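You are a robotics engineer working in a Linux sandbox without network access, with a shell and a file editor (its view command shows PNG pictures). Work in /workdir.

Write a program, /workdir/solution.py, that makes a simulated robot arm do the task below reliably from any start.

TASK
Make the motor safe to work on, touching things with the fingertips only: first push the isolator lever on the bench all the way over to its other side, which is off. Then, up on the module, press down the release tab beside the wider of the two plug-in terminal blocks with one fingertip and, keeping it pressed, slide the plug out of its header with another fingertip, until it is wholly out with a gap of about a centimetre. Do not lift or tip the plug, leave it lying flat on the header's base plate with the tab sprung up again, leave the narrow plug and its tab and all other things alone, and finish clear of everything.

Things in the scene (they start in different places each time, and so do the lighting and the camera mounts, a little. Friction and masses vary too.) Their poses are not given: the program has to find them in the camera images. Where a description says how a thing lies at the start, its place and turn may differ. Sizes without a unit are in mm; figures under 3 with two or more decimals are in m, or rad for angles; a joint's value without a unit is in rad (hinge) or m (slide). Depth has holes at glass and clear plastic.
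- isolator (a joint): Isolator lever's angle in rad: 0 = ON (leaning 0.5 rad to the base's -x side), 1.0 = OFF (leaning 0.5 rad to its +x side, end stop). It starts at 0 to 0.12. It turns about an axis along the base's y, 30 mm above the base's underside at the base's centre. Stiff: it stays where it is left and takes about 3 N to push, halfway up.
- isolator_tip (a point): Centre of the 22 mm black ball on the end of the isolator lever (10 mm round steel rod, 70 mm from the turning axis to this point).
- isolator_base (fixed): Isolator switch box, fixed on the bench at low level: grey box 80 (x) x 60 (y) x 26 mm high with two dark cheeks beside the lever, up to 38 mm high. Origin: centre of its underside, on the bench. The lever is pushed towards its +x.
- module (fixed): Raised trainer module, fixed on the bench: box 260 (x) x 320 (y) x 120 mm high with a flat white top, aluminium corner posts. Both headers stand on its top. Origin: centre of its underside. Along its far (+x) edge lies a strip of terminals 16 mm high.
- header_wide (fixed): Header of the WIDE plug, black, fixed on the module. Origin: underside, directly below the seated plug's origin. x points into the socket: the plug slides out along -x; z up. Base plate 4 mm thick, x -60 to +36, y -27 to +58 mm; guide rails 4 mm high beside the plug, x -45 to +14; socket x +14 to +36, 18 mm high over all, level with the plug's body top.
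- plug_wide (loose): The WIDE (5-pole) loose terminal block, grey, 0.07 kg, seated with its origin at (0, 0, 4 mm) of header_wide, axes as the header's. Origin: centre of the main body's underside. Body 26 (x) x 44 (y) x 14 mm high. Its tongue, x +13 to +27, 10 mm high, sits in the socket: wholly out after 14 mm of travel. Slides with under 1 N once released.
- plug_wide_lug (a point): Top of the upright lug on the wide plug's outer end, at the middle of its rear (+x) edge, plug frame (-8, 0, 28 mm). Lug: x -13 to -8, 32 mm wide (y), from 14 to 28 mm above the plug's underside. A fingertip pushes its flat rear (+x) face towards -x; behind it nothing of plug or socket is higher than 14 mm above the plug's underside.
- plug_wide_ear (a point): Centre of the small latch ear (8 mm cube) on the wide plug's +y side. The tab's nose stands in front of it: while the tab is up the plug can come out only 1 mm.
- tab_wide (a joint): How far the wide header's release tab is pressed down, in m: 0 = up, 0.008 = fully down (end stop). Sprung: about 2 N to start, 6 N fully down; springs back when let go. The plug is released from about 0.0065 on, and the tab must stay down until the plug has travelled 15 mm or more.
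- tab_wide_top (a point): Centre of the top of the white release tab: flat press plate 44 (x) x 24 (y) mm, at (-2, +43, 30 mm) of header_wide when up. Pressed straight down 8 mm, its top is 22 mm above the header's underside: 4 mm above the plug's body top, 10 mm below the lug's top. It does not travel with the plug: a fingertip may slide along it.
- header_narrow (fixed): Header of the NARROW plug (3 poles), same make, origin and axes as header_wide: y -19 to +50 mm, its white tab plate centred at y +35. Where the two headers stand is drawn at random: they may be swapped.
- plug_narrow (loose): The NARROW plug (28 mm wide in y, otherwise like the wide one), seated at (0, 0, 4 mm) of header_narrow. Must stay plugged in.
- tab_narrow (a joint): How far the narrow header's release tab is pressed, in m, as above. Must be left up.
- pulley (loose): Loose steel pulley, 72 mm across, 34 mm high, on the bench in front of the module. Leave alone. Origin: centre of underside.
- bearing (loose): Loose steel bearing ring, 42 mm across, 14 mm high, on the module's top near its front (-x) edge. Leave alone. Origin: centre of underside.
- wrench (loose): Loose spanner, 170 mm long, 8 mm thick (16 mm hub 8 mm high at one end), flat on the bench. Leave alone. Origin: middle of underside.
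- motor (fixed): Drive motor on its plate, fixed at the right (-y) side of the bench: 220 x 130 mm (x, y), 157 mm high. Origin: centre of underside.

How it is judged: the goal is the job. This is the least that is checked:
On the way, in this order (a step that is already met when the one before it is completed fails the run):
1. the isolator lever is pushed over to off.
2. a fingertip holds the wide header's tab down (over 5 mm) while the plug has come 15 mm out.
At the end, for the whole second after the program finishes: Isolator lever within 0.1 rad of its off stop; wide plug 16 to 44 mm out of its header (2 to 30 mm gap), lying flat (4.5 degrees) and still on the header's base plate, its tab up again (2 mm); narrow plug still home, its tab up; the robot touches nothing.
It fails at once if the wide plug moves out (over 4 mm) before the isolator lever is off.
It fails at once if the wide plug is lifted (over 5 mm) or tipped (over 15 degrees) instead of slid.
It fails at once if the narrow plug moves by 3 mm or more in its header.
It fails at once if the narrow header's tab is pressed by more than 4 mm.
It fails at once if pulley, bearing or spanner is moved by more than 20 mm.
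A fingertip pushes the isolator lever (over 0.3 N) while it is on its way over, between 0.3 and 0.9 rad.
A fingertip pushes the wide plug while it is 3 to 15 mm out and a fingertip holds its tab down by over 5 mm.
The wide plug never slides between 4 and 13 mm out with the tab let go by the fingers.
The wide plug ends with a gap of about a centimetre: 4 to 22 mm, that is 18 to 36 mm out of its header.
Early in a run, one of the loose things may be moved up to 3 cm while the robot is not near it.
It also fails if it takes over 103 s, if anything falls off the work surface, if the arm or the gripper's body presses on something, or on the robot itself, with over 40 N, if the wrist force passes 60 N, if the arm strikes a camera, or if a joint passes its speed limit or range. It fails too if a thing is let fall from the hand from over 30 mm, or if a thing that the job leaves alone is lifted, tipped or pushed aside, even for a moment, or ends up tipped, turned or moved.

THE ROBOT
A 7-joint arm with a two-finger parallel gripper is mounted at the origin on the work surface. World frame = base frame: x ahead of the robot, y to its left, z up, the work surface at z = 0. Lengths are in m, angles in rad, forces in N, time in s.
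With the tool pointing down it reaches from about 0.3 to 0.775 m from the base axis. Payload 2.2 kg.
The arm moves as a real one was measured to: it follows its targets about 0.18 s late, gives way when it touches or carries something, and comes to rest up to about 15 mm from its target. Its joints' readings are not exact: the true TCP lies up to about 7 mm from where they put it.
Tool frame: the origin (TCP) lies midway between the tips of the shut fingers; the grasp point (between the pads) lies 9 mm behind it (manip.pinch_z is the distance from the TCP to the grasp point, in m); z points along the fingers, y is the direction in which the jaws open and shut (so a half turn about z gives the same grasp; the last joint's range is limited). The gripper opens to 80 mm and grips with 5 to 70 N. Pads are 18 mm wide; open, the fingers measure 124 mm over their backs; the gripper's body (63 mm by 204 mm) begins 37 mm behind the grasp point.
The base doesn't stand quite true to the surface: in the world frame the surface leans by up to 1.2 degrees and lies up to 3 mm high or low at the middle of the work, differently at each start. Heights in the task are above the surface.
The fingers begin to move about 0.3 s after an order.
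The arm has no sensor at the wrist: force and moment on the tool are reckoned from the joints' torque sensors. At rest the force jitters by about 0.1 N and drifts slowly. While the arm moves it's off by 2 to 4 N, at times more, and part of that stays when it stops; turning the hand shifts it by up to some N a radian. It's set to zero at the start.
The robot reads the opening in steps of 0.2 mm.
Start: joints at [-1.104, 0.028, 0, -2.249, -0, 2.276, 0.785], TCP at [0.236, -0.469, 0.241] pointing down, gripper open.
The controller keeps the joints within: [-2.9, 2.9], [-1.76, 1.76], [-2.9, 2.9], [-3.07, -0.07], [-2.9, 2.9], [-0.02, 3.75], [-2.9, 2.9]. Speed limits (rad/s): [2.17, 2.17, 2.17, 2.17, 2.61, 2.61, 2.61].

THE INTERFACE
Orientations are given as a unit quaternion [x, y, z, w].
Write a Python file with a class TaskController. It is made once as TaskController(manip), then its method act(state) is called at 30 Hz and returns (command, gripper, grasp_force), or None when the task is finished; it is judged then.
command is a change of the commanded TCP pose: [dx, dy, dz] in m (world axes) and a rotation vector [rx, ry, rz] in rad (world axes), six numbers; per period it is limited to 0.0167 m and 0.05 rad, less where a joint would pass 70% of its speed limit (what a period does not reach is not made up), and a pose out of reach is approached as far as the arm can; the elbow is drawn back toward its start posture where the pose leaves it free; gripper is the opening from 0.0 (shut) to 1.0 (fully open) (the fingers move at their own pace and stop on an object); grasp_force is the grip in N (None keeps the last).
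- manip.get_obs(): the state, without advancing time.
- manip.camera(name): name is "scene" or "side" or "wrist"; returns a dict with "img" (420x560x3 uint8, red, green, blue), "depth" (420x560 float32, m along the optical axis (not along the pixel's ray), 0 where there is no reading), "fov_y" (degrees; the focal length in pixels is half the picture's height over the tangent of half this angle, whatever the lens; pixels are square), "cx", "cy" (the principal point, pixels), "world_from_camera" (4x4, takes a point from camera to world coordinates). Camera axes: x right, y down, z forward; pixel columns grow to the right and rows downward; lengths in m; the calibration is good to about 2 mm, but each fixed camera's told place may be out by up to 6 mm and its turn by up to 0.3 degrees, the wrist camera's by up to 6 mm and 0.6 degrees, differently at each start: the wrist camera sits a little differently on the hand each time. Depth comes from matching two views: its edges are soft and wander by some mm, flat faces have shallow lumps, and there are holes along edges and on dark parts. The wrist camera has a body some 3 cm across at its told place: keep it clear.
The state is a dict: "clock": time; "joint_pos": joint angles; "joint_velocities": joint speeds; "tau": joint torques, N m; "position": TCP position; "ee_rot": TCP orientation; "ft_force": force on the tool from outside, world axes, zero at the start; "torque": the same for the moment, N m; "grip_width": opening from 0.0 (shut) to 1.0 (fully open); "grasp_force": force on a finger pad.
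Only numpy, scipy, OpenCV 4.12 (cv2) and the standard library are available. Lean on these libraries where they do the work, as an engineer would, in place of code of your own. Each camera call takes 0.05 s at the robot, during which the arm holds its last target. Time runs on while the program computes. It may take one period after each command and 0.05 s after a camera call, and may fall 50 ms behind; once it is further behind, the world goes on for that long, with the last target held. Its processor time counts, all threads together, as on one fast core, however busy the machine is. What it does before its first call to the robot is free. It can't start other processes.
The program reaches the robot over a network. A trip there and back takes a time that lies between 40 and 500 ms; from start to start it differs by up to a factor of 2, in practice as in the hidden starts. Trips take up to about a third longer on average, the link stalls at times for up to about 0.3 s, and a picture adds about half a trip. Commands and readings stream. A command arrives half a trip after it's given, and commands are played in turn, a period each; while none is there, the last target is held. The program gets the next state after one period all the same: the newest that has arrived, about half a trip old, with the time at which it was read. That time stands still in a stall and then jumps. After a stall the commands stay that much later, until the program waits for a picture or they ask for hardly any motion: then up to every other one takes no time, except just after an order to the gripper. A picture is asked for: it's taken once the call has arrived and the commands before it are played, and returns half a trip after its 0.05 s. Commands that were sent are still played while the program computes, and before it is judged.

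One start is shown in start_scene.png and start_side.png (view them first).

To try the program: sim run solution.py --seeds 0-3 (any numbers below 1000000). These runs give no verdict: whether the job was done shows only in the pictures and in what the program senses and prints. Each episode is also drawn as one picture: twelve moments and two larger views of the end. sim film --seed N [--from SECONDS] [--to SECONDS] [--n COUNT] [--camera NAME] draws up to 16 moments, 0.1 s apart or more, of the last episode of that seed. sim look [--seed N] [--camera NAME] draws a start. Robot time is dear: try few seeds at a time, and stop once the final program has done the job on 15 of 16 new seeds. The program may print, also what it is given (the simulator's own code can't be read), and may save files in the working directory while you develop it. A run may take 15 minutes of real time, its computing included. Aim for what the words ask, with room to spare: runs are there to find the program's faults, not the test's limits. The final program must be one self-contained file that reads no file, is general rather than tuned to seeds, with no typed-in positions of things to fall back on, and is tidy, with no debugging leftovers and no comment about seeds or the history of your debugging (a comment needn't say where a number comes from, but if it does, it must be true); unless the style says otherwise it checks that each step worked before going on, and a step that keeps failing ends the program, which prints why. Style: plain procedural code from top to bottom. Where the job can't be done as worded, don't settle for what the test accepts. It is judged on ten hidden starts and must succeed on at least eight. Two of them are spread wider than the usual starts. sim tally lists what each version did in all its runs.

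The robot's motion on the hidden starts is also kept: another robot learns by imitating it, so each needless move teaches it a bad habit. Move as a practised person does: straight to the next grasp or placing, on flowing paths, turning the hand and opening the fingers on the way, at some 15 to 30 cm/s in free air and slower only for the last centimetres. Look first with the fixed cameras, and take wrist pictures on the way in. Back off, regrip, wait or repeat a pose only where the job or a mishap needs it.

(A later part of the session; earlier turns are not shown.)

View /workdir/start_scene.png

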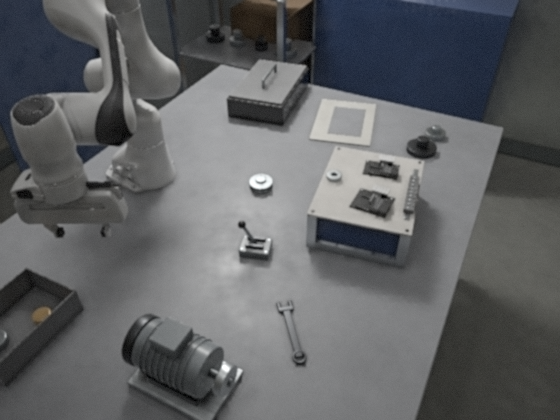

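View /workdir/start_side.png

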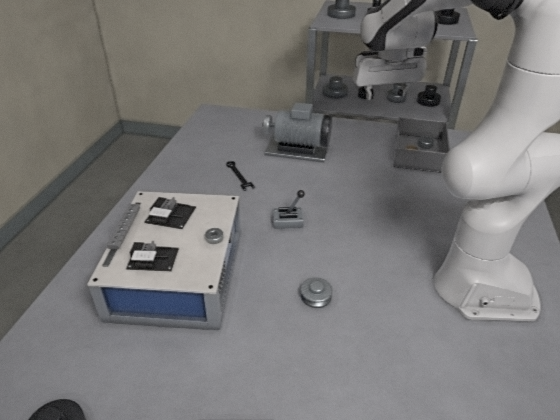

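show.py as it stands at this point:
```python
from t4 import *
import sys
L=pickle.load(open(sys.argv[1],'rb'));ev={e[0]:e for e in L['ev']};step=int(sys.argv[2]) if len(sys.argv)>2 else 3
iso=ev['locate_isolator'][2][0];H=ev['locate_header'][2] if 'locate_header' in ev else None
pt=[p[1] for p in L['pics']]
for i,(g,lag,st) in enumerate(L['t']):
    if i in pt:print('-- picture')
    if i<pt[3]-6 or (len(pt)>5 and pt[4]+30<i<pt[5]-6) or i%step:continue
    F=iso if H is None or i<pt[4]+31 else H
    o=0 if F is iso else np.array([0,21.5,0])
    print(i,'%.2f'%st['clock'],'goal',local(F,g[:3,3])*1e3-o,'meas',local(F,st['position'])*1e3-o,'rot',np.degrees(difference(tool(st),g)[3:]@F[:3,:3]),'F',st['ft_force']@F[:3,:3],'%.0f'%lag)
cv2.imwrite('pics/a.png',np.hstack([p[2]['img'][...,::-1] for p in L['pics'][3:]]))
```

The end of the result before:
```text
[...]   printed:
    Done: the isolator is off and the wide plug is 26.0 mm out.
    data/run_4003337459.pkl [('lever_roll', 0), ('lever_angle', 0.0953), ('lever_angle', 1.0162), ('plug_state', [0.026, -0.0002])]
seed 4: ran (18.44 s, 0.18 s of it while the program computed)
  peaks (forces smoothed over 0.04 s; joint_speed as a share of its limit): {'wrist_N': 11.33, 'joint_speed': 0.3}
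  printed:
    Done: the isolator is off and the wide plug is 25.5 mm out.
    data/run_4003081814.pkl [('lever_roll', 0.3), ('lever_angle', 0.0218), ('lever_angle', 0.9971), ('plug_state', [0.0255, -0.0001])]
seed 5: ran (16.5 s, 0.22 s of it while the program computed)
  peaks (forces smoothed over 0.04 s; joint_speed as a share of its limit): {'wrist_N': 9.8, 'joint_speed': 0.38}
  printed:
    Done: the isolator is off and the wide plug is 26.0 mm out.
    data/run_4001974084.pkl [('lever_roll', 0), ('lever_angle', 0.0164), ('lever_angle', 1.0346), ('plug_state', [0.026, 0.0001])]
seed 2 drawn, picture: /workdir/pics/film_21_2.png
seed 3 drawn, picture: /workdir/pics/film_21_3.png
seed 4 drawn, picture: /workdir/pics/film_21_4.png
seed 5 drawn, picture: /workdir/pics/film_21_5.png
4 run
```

```bash
cd /workdir; python3 show.py data/run_4003081814.pkl 4; echo; python3 show.py data/run_4004571144.pkl 4
```

View /workdir/pics/film_21_4.png

```bash
cd /workdir; sim film --seed 4 --from 12 --to 17.5 --n 12 --camera wrist
```

```text
-- picture
60 4.24 goal [-67.7   6.9 150.1] meas [-96.  -76.2 207.8] rot [ -5.3   3.4 -15. ] F [ 5.1 -1.6 -1. ] 21
-- picture
64 5.33 goal [-67.7   6.9 150. ] meas [-67.8   6.6 151.6] rot [-0.9  1.4 -0.6] F [ 4.5  0.8 -1.1] 21
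68 5.47 goal [-67.6   6.2 147.1] meas [-67.8   6.6 151.6] rot [-0.8  1.4 -0.6] F [ 4.6  1.  -1.1] 21
72 5.58 goal [-66.9   3.3 134.9] meas [-67.8   6.6 151.6] rot [-0.3  1.6 -1. ] F [ 4.5  1.1 -0.9] 21
76 5.72 goal [-66.3   0.6 115.9] meas [-67.8   6.6 151.6] rot [ 0.1  1.8 -1.4] F [ 4.5  1.1 -1.1] 21
80 5.88 goal [-65.6   0.   97. ] meas [-67.8   6.6 151.6] rot [ 0.2  1.9 -1.4] F [ 4.3  1.2 -1.1] 21
84 6.01 goal [-60.5  -0.   85.4] meas [-67.8   6.5 151.6] rot [ 0.2  1.9 -1.4] F [ 4.5  1.1 -1.5] 21
88 6.14 goal [-50.   0.  83.] meas [-67.5   5.9 151.5] rot [ 0.1  1.7 -1.4] F [ 5.   0.5 -1.8] 21
92 6.28 goal [-38.  -0.  83.] meas [-66.    3.7 146.7] rot [-0.3  1.3 -1.2] F [ 4.4 -0.5  0.9] 21
96 6.40 goal [-26.  -0.  83.] meas [-65.3   1.4 134.6] rot [-0.6  1.  -0.9] F [ 4.9 -1.3  0.4] 21
100 6.54 goal [-14.  -0.  83.] meas [-65.4   0.1 113.4] rot [-0.7  0.9 -0.7] F [ 4.2 -1.   0.2] 21
104 6.67 goal [-2.  0. 83.] meas [-66.1   0.7  94.6] rot [-0.7  1.1 -0.7] F [ 7.1  0.4 -2.4] 21
108 6.81 goal [ 9.5  0.  83. ] meas [-62.5   2.2  85.2] rot [-0.7  1.2 -0.5] F [ 4.2  0.8 -1.8] 21
112 6.92 goal [19.  0. 83.] meas [-53.2   2.6  84.9] rot [-0.7  0.7 -0.2] F [ 3.8 -1.  -1. ] 21
116 7.08 goal [26.1  0.  83. ] meas [-42.4   2.5  89.1] rot [-0.6  0.2  0.1] F [-0.1 -0.2  4. ] 21
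120 7.20 goal [29.2 -0.  83. ] meas [-31.9   2.4  92.8] rot [-0.6 -0.3  0.5] F [2.5 0.  2.1] 21
124 7.35 goal [29.6  0.  83. ] meas [-17.3   2.8  93.7] rot [-0.4 -0.8  0.5] F [1.4 1.5 1.2] 21
-- picture
128 8.26 goal [29.   0.  83.2] meas [14.4  2.7 87.4] rot [0.5 0.1 0.4] F [0.1 2.8 0.6] 21
132 8.40 goal [24.8  0.  85.6] meas [14.4  2.7 87.4] rot [0.5 0.1 0.4] F [0.  2.8 0.7] 21
136 8.52 goal [16.7  0.1 97.3] meas [14.4  2.7 87.4] rot [0.5 0.1 0.4] F [-0.   2.8  0.7] 21
140 8.66 goal [ 10.5   1.9 122. ] meas [14.4  2.7 87.4] rot [0.6 0.1 0.5] F [0.1 2.7 0.7] 21
144 8.78 goal [ 10.4  10.6 152.1] meas [14.4  2.7 87.4] rot [1.  0.1 0.6] F [0.1 2.7 0.7] 21
148 8.88 goal [ 14.8  30.1 177.3] meas [14.4  2.7 87.4] rot [ 2.  -0.   0.9] F [0.2 2.5 0.6] 21
152 9.07 goal [ 21.4  57.9 195. ] meas [14.9  3.1 87.7] rot [ 3.4 -0.2  1.3] F [ 6.3  1.1 -2.3] 21
188 10.27 goal [ 1.3  4.7 79.5] meas [ -24.3 -145.    98.3] rot [8.1 0.  3.1] F [ 3.8 -1.6  0.3] 21
192 10.40 goal [ 1.5  6.3 78. ] meas [ -21.9 -111.8  103.5] rot [ 6.5 -0.4  2.7] F [ 3.6 -1.3  1.6] 21
-- picture
196 11.43 goal [ 1.5  6.2 77.7] meas [-2.8  5.6 78. ] rot [1.  0.  0.4] F [2.8 2.  1. ] 21
200 11.57 goal [ 3.6  4.9 69.8] meas [-2.8  5.8 78.3] rot [1.1 0.3 0.7] F [3.  1.9 0.3] 21
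204 11.70 goal [ 8.3  1.8 52.1] meas [-2.9  6.  78.3] rot [1.3 0.9 1.2] F [3.6 2.2 0.1] 21
208 11.85 goal [10.8  0.1 38.4] meas [-2.9  6.1 78.3] rot [1.4 1.3 1.5] F [4.  2.3 0.3] 21
212 11.98 goal [11.  -0.  30.1] meas [-2.9  6.  78.2] rot [1.4 1.3 1.5] F [4.1 2.6 0.2] 21
216 12.10 goal [11.  -0.  22.1] meas [-2.7  5.5 78. ] rot [1.3 1.3 1.5] F [5.2 2.1 0. ] 21
220 12.19 goal [11.  -0.  14.1] meas [-2.6  4.8 77. ] rot [1.2 1.3 1.5] F [ 5.   3.5 -0.1] 21
224 12.37 goal [11.  -0.   8.7] meas [-0.8  2.1 68.5] rot [0.9 1.4 1.1] F [4.6 2.8 2.9] 21
228 12.50 goal [11. -0.  8.] meas [ 3.4 -0.4 53.5] rot [0.8 1.1 0.6] F [5.  1.4 1.2] 21
232 12.65 goal [ 6.3 -0.   8. ] meas [ 5.7 -1.7 36.5] rot [0.7 1.1 0.4] F [5.2 1.8 1.4] 21
236 12.75 goal [ 1.7 -0.   8. ] meas [ 6.2 -1.6 28.8] rot [0.6 1.1 0.4] F [ 4.4 -0.2  0.8] 21
240 12.92 goal [-3. -0.  8.] meas [ 6.2 -1.5 23.5] rot [0.4 1.1 0.5] F [ 0.7 -0.9  4.9] 21
244 13.03 goal [-7.7 -0.   8. ] meas [ 6.2 -1.5 21.9] rot [0.3 1.1 0.5] F [ 0.3 -1.1  5.6] 21
248 13.16 goal [-12.2  -0.    8. ] meas [ 6.2 -1.4 20.7] rot [0.2 1.  0.5] F [-1.8 -1.  10. ] 21
252 13.29 goal [-15.5  -0.    8. ] meas [ 6.2 -1.4 20.7] rot [0.1 1.  0.6] F [-0.8 -1.1 11.4] 21
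256 13.44 goal [-19.2  -0.    8. ] meas [ 6.1 -1.4 20.7] rot [-0.1  0.9  0.6] F [ 0.6 -0.8 11.2] 21
260 13.57 goal [-23.3  -0.    8. ] meas [ 6.  -1.3 20.7] rot [-0.1  0.5  0.7] F [ 3.4 -0.8 10.1] 21
264 13.71 goal [-27.6  -0.    8. ] meas [ 5.9 -1.2 20.7] rot [0.  0.  0.6] F [5.6 0.2 9.2] 21
268 13.83 goal [-32.  -0.   8.] meas [ 5.7 -1.2 20.7] rot [ 0.1 -0.5  0.6] F [8.8 0.3 8.3] 21
272 13.98 goal [-36.3  -0.    8. ] meas [ 5.5 -1.1 20.7] rot [ 0.2 -1.   0.5] F [10.8  0.2  7.4] 21
276 14.09 goal [-40.1  -0.    8. ] meas [ 5.2 -1.  20.7] rot [ 0.2 -1.3  0.4] F [11.8 -0.4  8.7] 21
280 14.23 goal [-43.3  -0.    8. ] meas [ 3.1 -0.5 20.8] rot [ 0.2 -1.5  0.4] F [11.1  0.9  7. ] 21
284 14.36 goal [-45.7  -0.    8. ] meas [-0.1  0.3 20.9] rot [ 0.2 -1.6  0.5] F [11.   0.4  7.3] 21
288 14.48 goal [-47.3  -0.    8. ] meas [-3.8  0.9 21. ] rot [ 0.2 -1.7  0.5] F [12.5  1.8  6.7] 21
292 14.63 goal [-48.3  -0.    8. ] meas [-8.3  1.5 21. ] rot [ 0.1 -1.7  0.6] F [12.1  1.1  8.4] 21
296 14.78 goal [-48.6  -0.    8. ] meas [-12.5   1.8  21.1] rot [ 0.1 -1.8  0.6] F [12.4 -0.4  7.4] 21
300 14.91 goal [-48.9  -0.    8. ] meas [-16.1   2.   21.2] rot [ 0.  -1.8  0.7] F [11.8 -0.3  7. ] 21
304 15.03 goal [-49.  -0.   8.] meas [-19.    2.1  21.2] rot [ 0.  -1.9  0.7] F [12.5 -1.6  6.1] 21
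308 15.18 goal [-47.9  -0.    8.3] meas [-21.8   2.2  21.2] rot [ 0.  -1.8  0.7] F [11.7 -0.4  6.7] 21
312 15.31 goal [-36.6  -0.   11.3] meas [-23.8   2.2  21.2] rot [ 0.  -1.8  0.7] F [12.2  0.4  5.3] 21
316 15.44 goal [-19.3  -0.   18. ] meas [-24.8   2.2  21.2] rot [ 0.  -1.8  0.7] F [11.1  0.7  7.9] 21
320 15.57 goal [-10.9  -0.   34.6] meas [-25.2   2.2  21.1] rot [ 0.  -1.8  0.6] F [11.7  0.2  7.2] 21
324 15.69 goal [-8.8 -0.  59.5] meas [-25.5   2.2  21.1] rot [ 0.  -1.8  0.6] F [11.3  0.3  7.8] 21
328 15.84 goal [-8.  -0.  82.9] meas [-25.5   2.2  21.1] rot [ 0.  -1.8  0.6] F [10.7  0.6  7.9] 21
332 15.97 goal [-7.7 -0.  89.9] meas [-25.3   2.1  21.3] rot [ 0.1 -1.8  0.4] F [7.3 2.2 6. ] 21

-- picture
56 3.87 goal [-72.3   7.2 148.9] meas [-129.2  -54.3  218.8] rot [ -0.4   0.3 -14.4] F [ 0.2 -0.6 -0.2] 20
60 4.01 goal [-72.3   7.2 148.7] meas [-111.4  -27.9  206. ] rot [-0.3  0.2 -9.7] F [ 0.7 -0.3  0.7] 20
-- picture
64 4.88 goal [-72.1   7.1 148.1] meas [-77.6  11.4 150.1] rot [ 0.4  0.4 -1.6] F [1.9 1.5 0.3] 20
68 5.01 goal [-70.7   5.1 141.1] meas [-77.6  11.5 150.1] rot [ 0.8  0.6 -1.1] F [1.7 1.8 0.1] 20
72 5.12 goal [-68.2   1.7 124.8] meas [-77.6  11.6 150.1] rot [ 1.6  1.  -0.2] F [1.6 1.6 0.1] 20
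76 5.28 goal [-67.    0.1 105.3] meas [-77.6  11.6 150.1] rot [1.9 1.2 0.2] F [1.6 1.6 0.3] 20
80 5.42 goal [-64.5  -0.   89.4] meas [-77.6  11.4 150.1] rot [1.9 1.2 0.3] F [0.7 1.8 1. ] 20
84 5.53 goal [-56.1  -0.   83.4] meas [-77.7  10.9 149.8] rot [1.8 1.2 0.3] F [0.1 1.6 0.6] 20
88 5.67 goal [-44.3  -0.   83. ] meas [-76.9   9.6 147.6] rot [1.6 1.  0.2] F [0.3 1.3 1.5] 20
92 5.81 goal [-32.3  -0.   83. ] meas [-74.9   6.4 138. ] rot [1.3 0.6 0.2] F [-0.5  0.3  1.9] 20
96 5.95 goal [-20.3   0.   83. ] meas [-74.1   3.6 118.8] rot [1.  0.4 0.3] F [ 1.1  1.5 -0.2] 20
100 6.08 goal [-8.3 -0.  83. ] meas [-74.1   3.2  99.9] rot [1.  0.4 0.3] F [-1.3  1.4 -0.1] 20
104 6.21 goal [ 3.6  0.  83. ] meas [-69.5   3.7  87.3] rot [1.  0.5 0.3] F [-0.3 -0.1 -0.5] 20
108 6.33 goal [14.2 -0.  83. ] meas [-59.7   3.8  84.9] rot [0.9 0.1 0.4] F [ 0.9 -0.3 -0.9] 20
112 6.48 goal [22.7 -0.  83. ] meas [-47.3   3.4  87.6] rot [ 0.7 -0.1  0.5] F [-7.4  0.3  2.5] 20
116 6.61 goal [28.1  0.  83. ] meas [-37.9   3.1  92.2] rot [ 0.6 -0.1  0.5] F [-6.3  1.7  2.7] 20
120 6.75 goal [29.5 -0.  83. ] meas [-24.9   2.5  94.6] rot [ 0.4 -0.2  0.6] F [-1.7  1.4  2.8] 20
-- picture
124 7.65 goal [29.5  0.  83. ] meas [13.8  1.1 88. ] rot [-0.   1.1  0.9] F [-8.6  1.3  2.5] 20
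128 7.78 goal [27.6  0.  83.8] meas [13.8  1.1 88. ] rot [-0.   1.1  0.9] F [-8.5  1.4  2.3] 20
132 7.92 goal [20.9  0.  89.9] meas [13.8  1.1 88. ] rot [-0.   1.1  0.9] F [-8.4  1.5  2.2] 20
136 8.01 goal [ 12.6   0.7 108.2] meas [13.8  1.1 88. ] rot [-0.   1.1  0.9] F [-8.3  1.5  2.3] 20
140 8.19 goal [  7.2   6.3 136.5] meas [13.8  1.1 88. ] rot [-0.   1.1  0.9] F [-8.2  1.7  2.2] 20
144 8.28 goal [  2.9  22.5 163.4] meas [13.8  1.1 88. ] rot [-0.1  1.1  0.8] F [-8.4  1.5  2.5] 20
148 8.46 goal [ -2.9  48.6 182.9] meas [13.9  1.7 87.9] rot [-0.2  1.   0.9] F [-1.5  2.4 -1.1] 20
152 8.58 goal [ -9.7  79.4 196.3] meas [15.   2.  88.8] rot [-0.4  0.8  0.8] F [-0.9 -0.1 -2.9] 20
216 10.72 goal [ 6.1 10.3 81.4] meas [  24.1 -123.2  107.3] rot [ 0.1 -0.6  0.8] F [ 0.6  1.  -0.5] 21
-- picture
220 11.72 goal [ 6.1 10.4 81.2] meas [ 2.   7.9 81.3] rot [0.8 0.3 0.4] F [ 0.7 -0.1 -0.4] 21
224 11.87 goal [ 6.7  9.1 76.4] meas [ 2.2  8.  81.8] rot [0.9 0.4 0.3] F [1.3 0.8 0.2] 21
228 11.94 goal [ 8.8  4.7 59.7] meas [ 2.2  8.  81.8] rot [ 1.2  0.9 -0. ] F [1.4 0.4 0.3] 21
232 12.13 goal [10.6  0.8 43.1] meas [ 2.1  8.1 81.8] rot [ 1.5  1.4 -0.3] F [1.6 0.6 0.1] 21
236 12.24 goal [11.   0.  33.4] meas [ 2.1  8.1 81.8] rot [ 1.5  1.5 -0.4] F [1.6 0.6 0.1] 21
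240 12.39 goal [11.   0.  25.4] meas [ 2.4  7.7 81.6] rot [ 1.4  1.4 -0.4] F [1.7 0.4 0.6] 21
244 12.53 goal [11.   0.  17.4] meas [ 2.8  6.2 78.6] rot [ 1.1  1.5 -0.4] F [0.4 0.4 1.5] 21
248 12.61 goal [11.   0.  10.3] meas [ 3.6  4.9 73.7] rot [ 0.9  1.5 -0.6] F [ 0.1 -0.3  0.1] 21
252 12.76 goal [11.  0.  8.] meas [ 7.7  2.2 56.8] rot [ 0.5  1.3 -0.8] F [-1.1  0.1  0.1] 21
256 12.93 goal [8.7 0.  8. ] meas [10.4  0.8 36.9] rot [ 0.3  1.2 -0.9] F [ 1.  -0.9  0.4] 21
260 13.07 goal [4. 0. 8.] meas [10.9  1.1 27.7] rot [ 0.2  1.2 -0.9] F [-0.2  0.   1.6] 21
264 13.20 goal [-0.7  0.   8. ] meas [10.7  1.1 24.1] rot [ 0.1  1.1 -0.8] F [-2.8 -2.   4.6] 21
268 13.29 goal [-5.3 -0.   8. ] meas [10.7  1.1 22.9] rot [ 0.1  0.9 -0.8] F [-2.1 -0.7  6. ] 21
272 13.46 goal [-10.  -0.   8.] meas [10.7  1.2 21.2] rot [-0.   0.7 -0.7] F [-2.5 -2.8  6.2] 21
276 13.57 goal [-14.7   0.    8. ] meas [10.6  1.2 20.7] rot [-0.1  0.6 -0.7] F [-2.8 -3.2  8.6] 21
280 13.73 goal [-19.3   0.    8. ] meas [10.5  1.3 20.7] rot [-0.2  0.3 -0.6] F [-0.2 -2.8  7.8] 21
284 13.86 goal [-24.   0.   8.] meas [10.4  1.4 20.6] rot [-0.1 -0.  -0.6] F [ 3.2 -2.6  7.3] 21
288 14.00 goal [-28.7   0.    8. ] meas [10.3  1.4 20.6] rot [ 0.1 -0.5 -0.5] F [ 4.6 -1.7  5.8] 21
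292 14.11 goal [-33.3   0.    8. ] meas [10.1  1.5 20.6] rot [ 0.2 -0.9 -0.4] F [ 6.6 -1.   5.7] 21
296 14.27 goal [-37.9   0.    8. ] meas [ 8.9  1.8 20.6] rot [ 0.4 -1.3 -0.3] F [ 7.6 -0.3  5.3] 21
300 14.38 goal [-41.5   0.    8. ] meas [ 6.3  2.3 20.7] rot [ 0.4 -1.5 -0.1] F [ 7.9 -0.8  7.1] 21
304 14.53 goal [-43.7   0.    8. ] meas [ 1.2  3.2 20.8] rot [ 0.4 -1.6  0.3] F [ 6.9 -0.3  6.4] 21
308 14.66 goal [-44.9   0.    8. ] meas [-3.   3.7 20.9] rot [ 0.4 -1.6  0.4] F [8.8 1.2 6.8] 21
312 14.80 goal [-45.9   0.    8. ] meas [-7.5  4.1 21. ] rot [ 0.4 -1.7  0.5] F [ 6.1 -0.2  5.1] 21
316 14.93 goal [-46.5  -0.    8. ] meas [-11.7   4.2  21.1] rot [ 0.3 -1.8  0.6] F [7.4 0.5 5.6] 21
320 15.07 goal [-47.1   0.    8. ] meas [-15.5   4.2  21.2] rot [ 0.3 -1.9  0.6] F [5.4 2.7 6.7] 21
324 15.18 goal [-47.6  -0.    8. ] meas [-18.1   4.2  21.2] rot [ 0.3 -1.9  0.6] F [ 4.9 -0.5  7.8] 21
328 15.33 goal [-47.7   0.    8. ] meas [-20.6   4.2  21.3] rot [ 0.3 -1.8  0.6] F [6.6 1.5 6.2] 21
332 15.45 goal [-42.8   0.    9.3] meas [-21.8   4.2  21.3] rot [ 0.3 -1.8  0.6] F [7.2 1.4 8.3] 21
336 15.58 goal [-26.3   0.   14.2] meas [-23.    4.1  21.3] rot [ 0.3 -1.8  0.6] F [5.8 1.8 8.5] 21
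340 15.71 goal [-13.2   0.   25.7] meas [-23.8   4.1  21.3] rot [ 0.3 -1.8  0.6] F [6.4 1.  7.9] 21
344 15.85 goal [-9.3 -0.  47.9] meas [-24.4   4.1  21.2] rot [ 0.3 -1.8  0.6] F [5.4 1.9 7.6] 21
348 15.95 goal [-8.2  0.  73.8] meas [-24.6   4.1  21.2] rot [ 0.3 -1.8  0.5] F [5.2 2.1 7.9] 21
352 16.10 goal [-7.7  0.  88.8] meas [-24.5   3.9  21.3] rot [ 0.3 -1.7  0.4] F [3.2 3.7 7.8] 21
```

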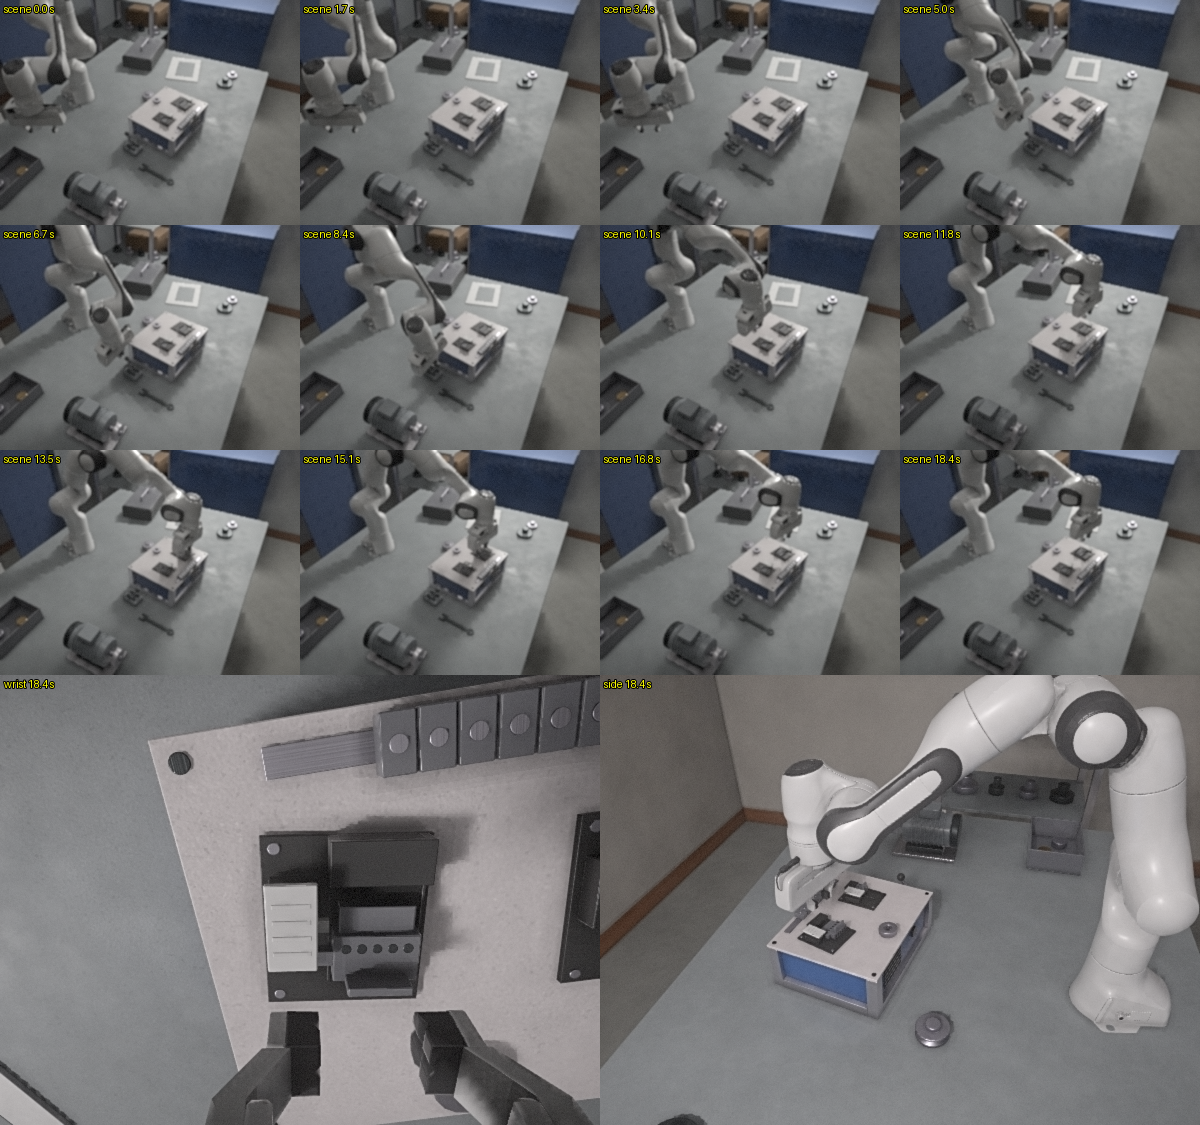

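```text
picture: /workdir/pics/part_0_4.png
```

View /workdir/pics/part_0_4.png

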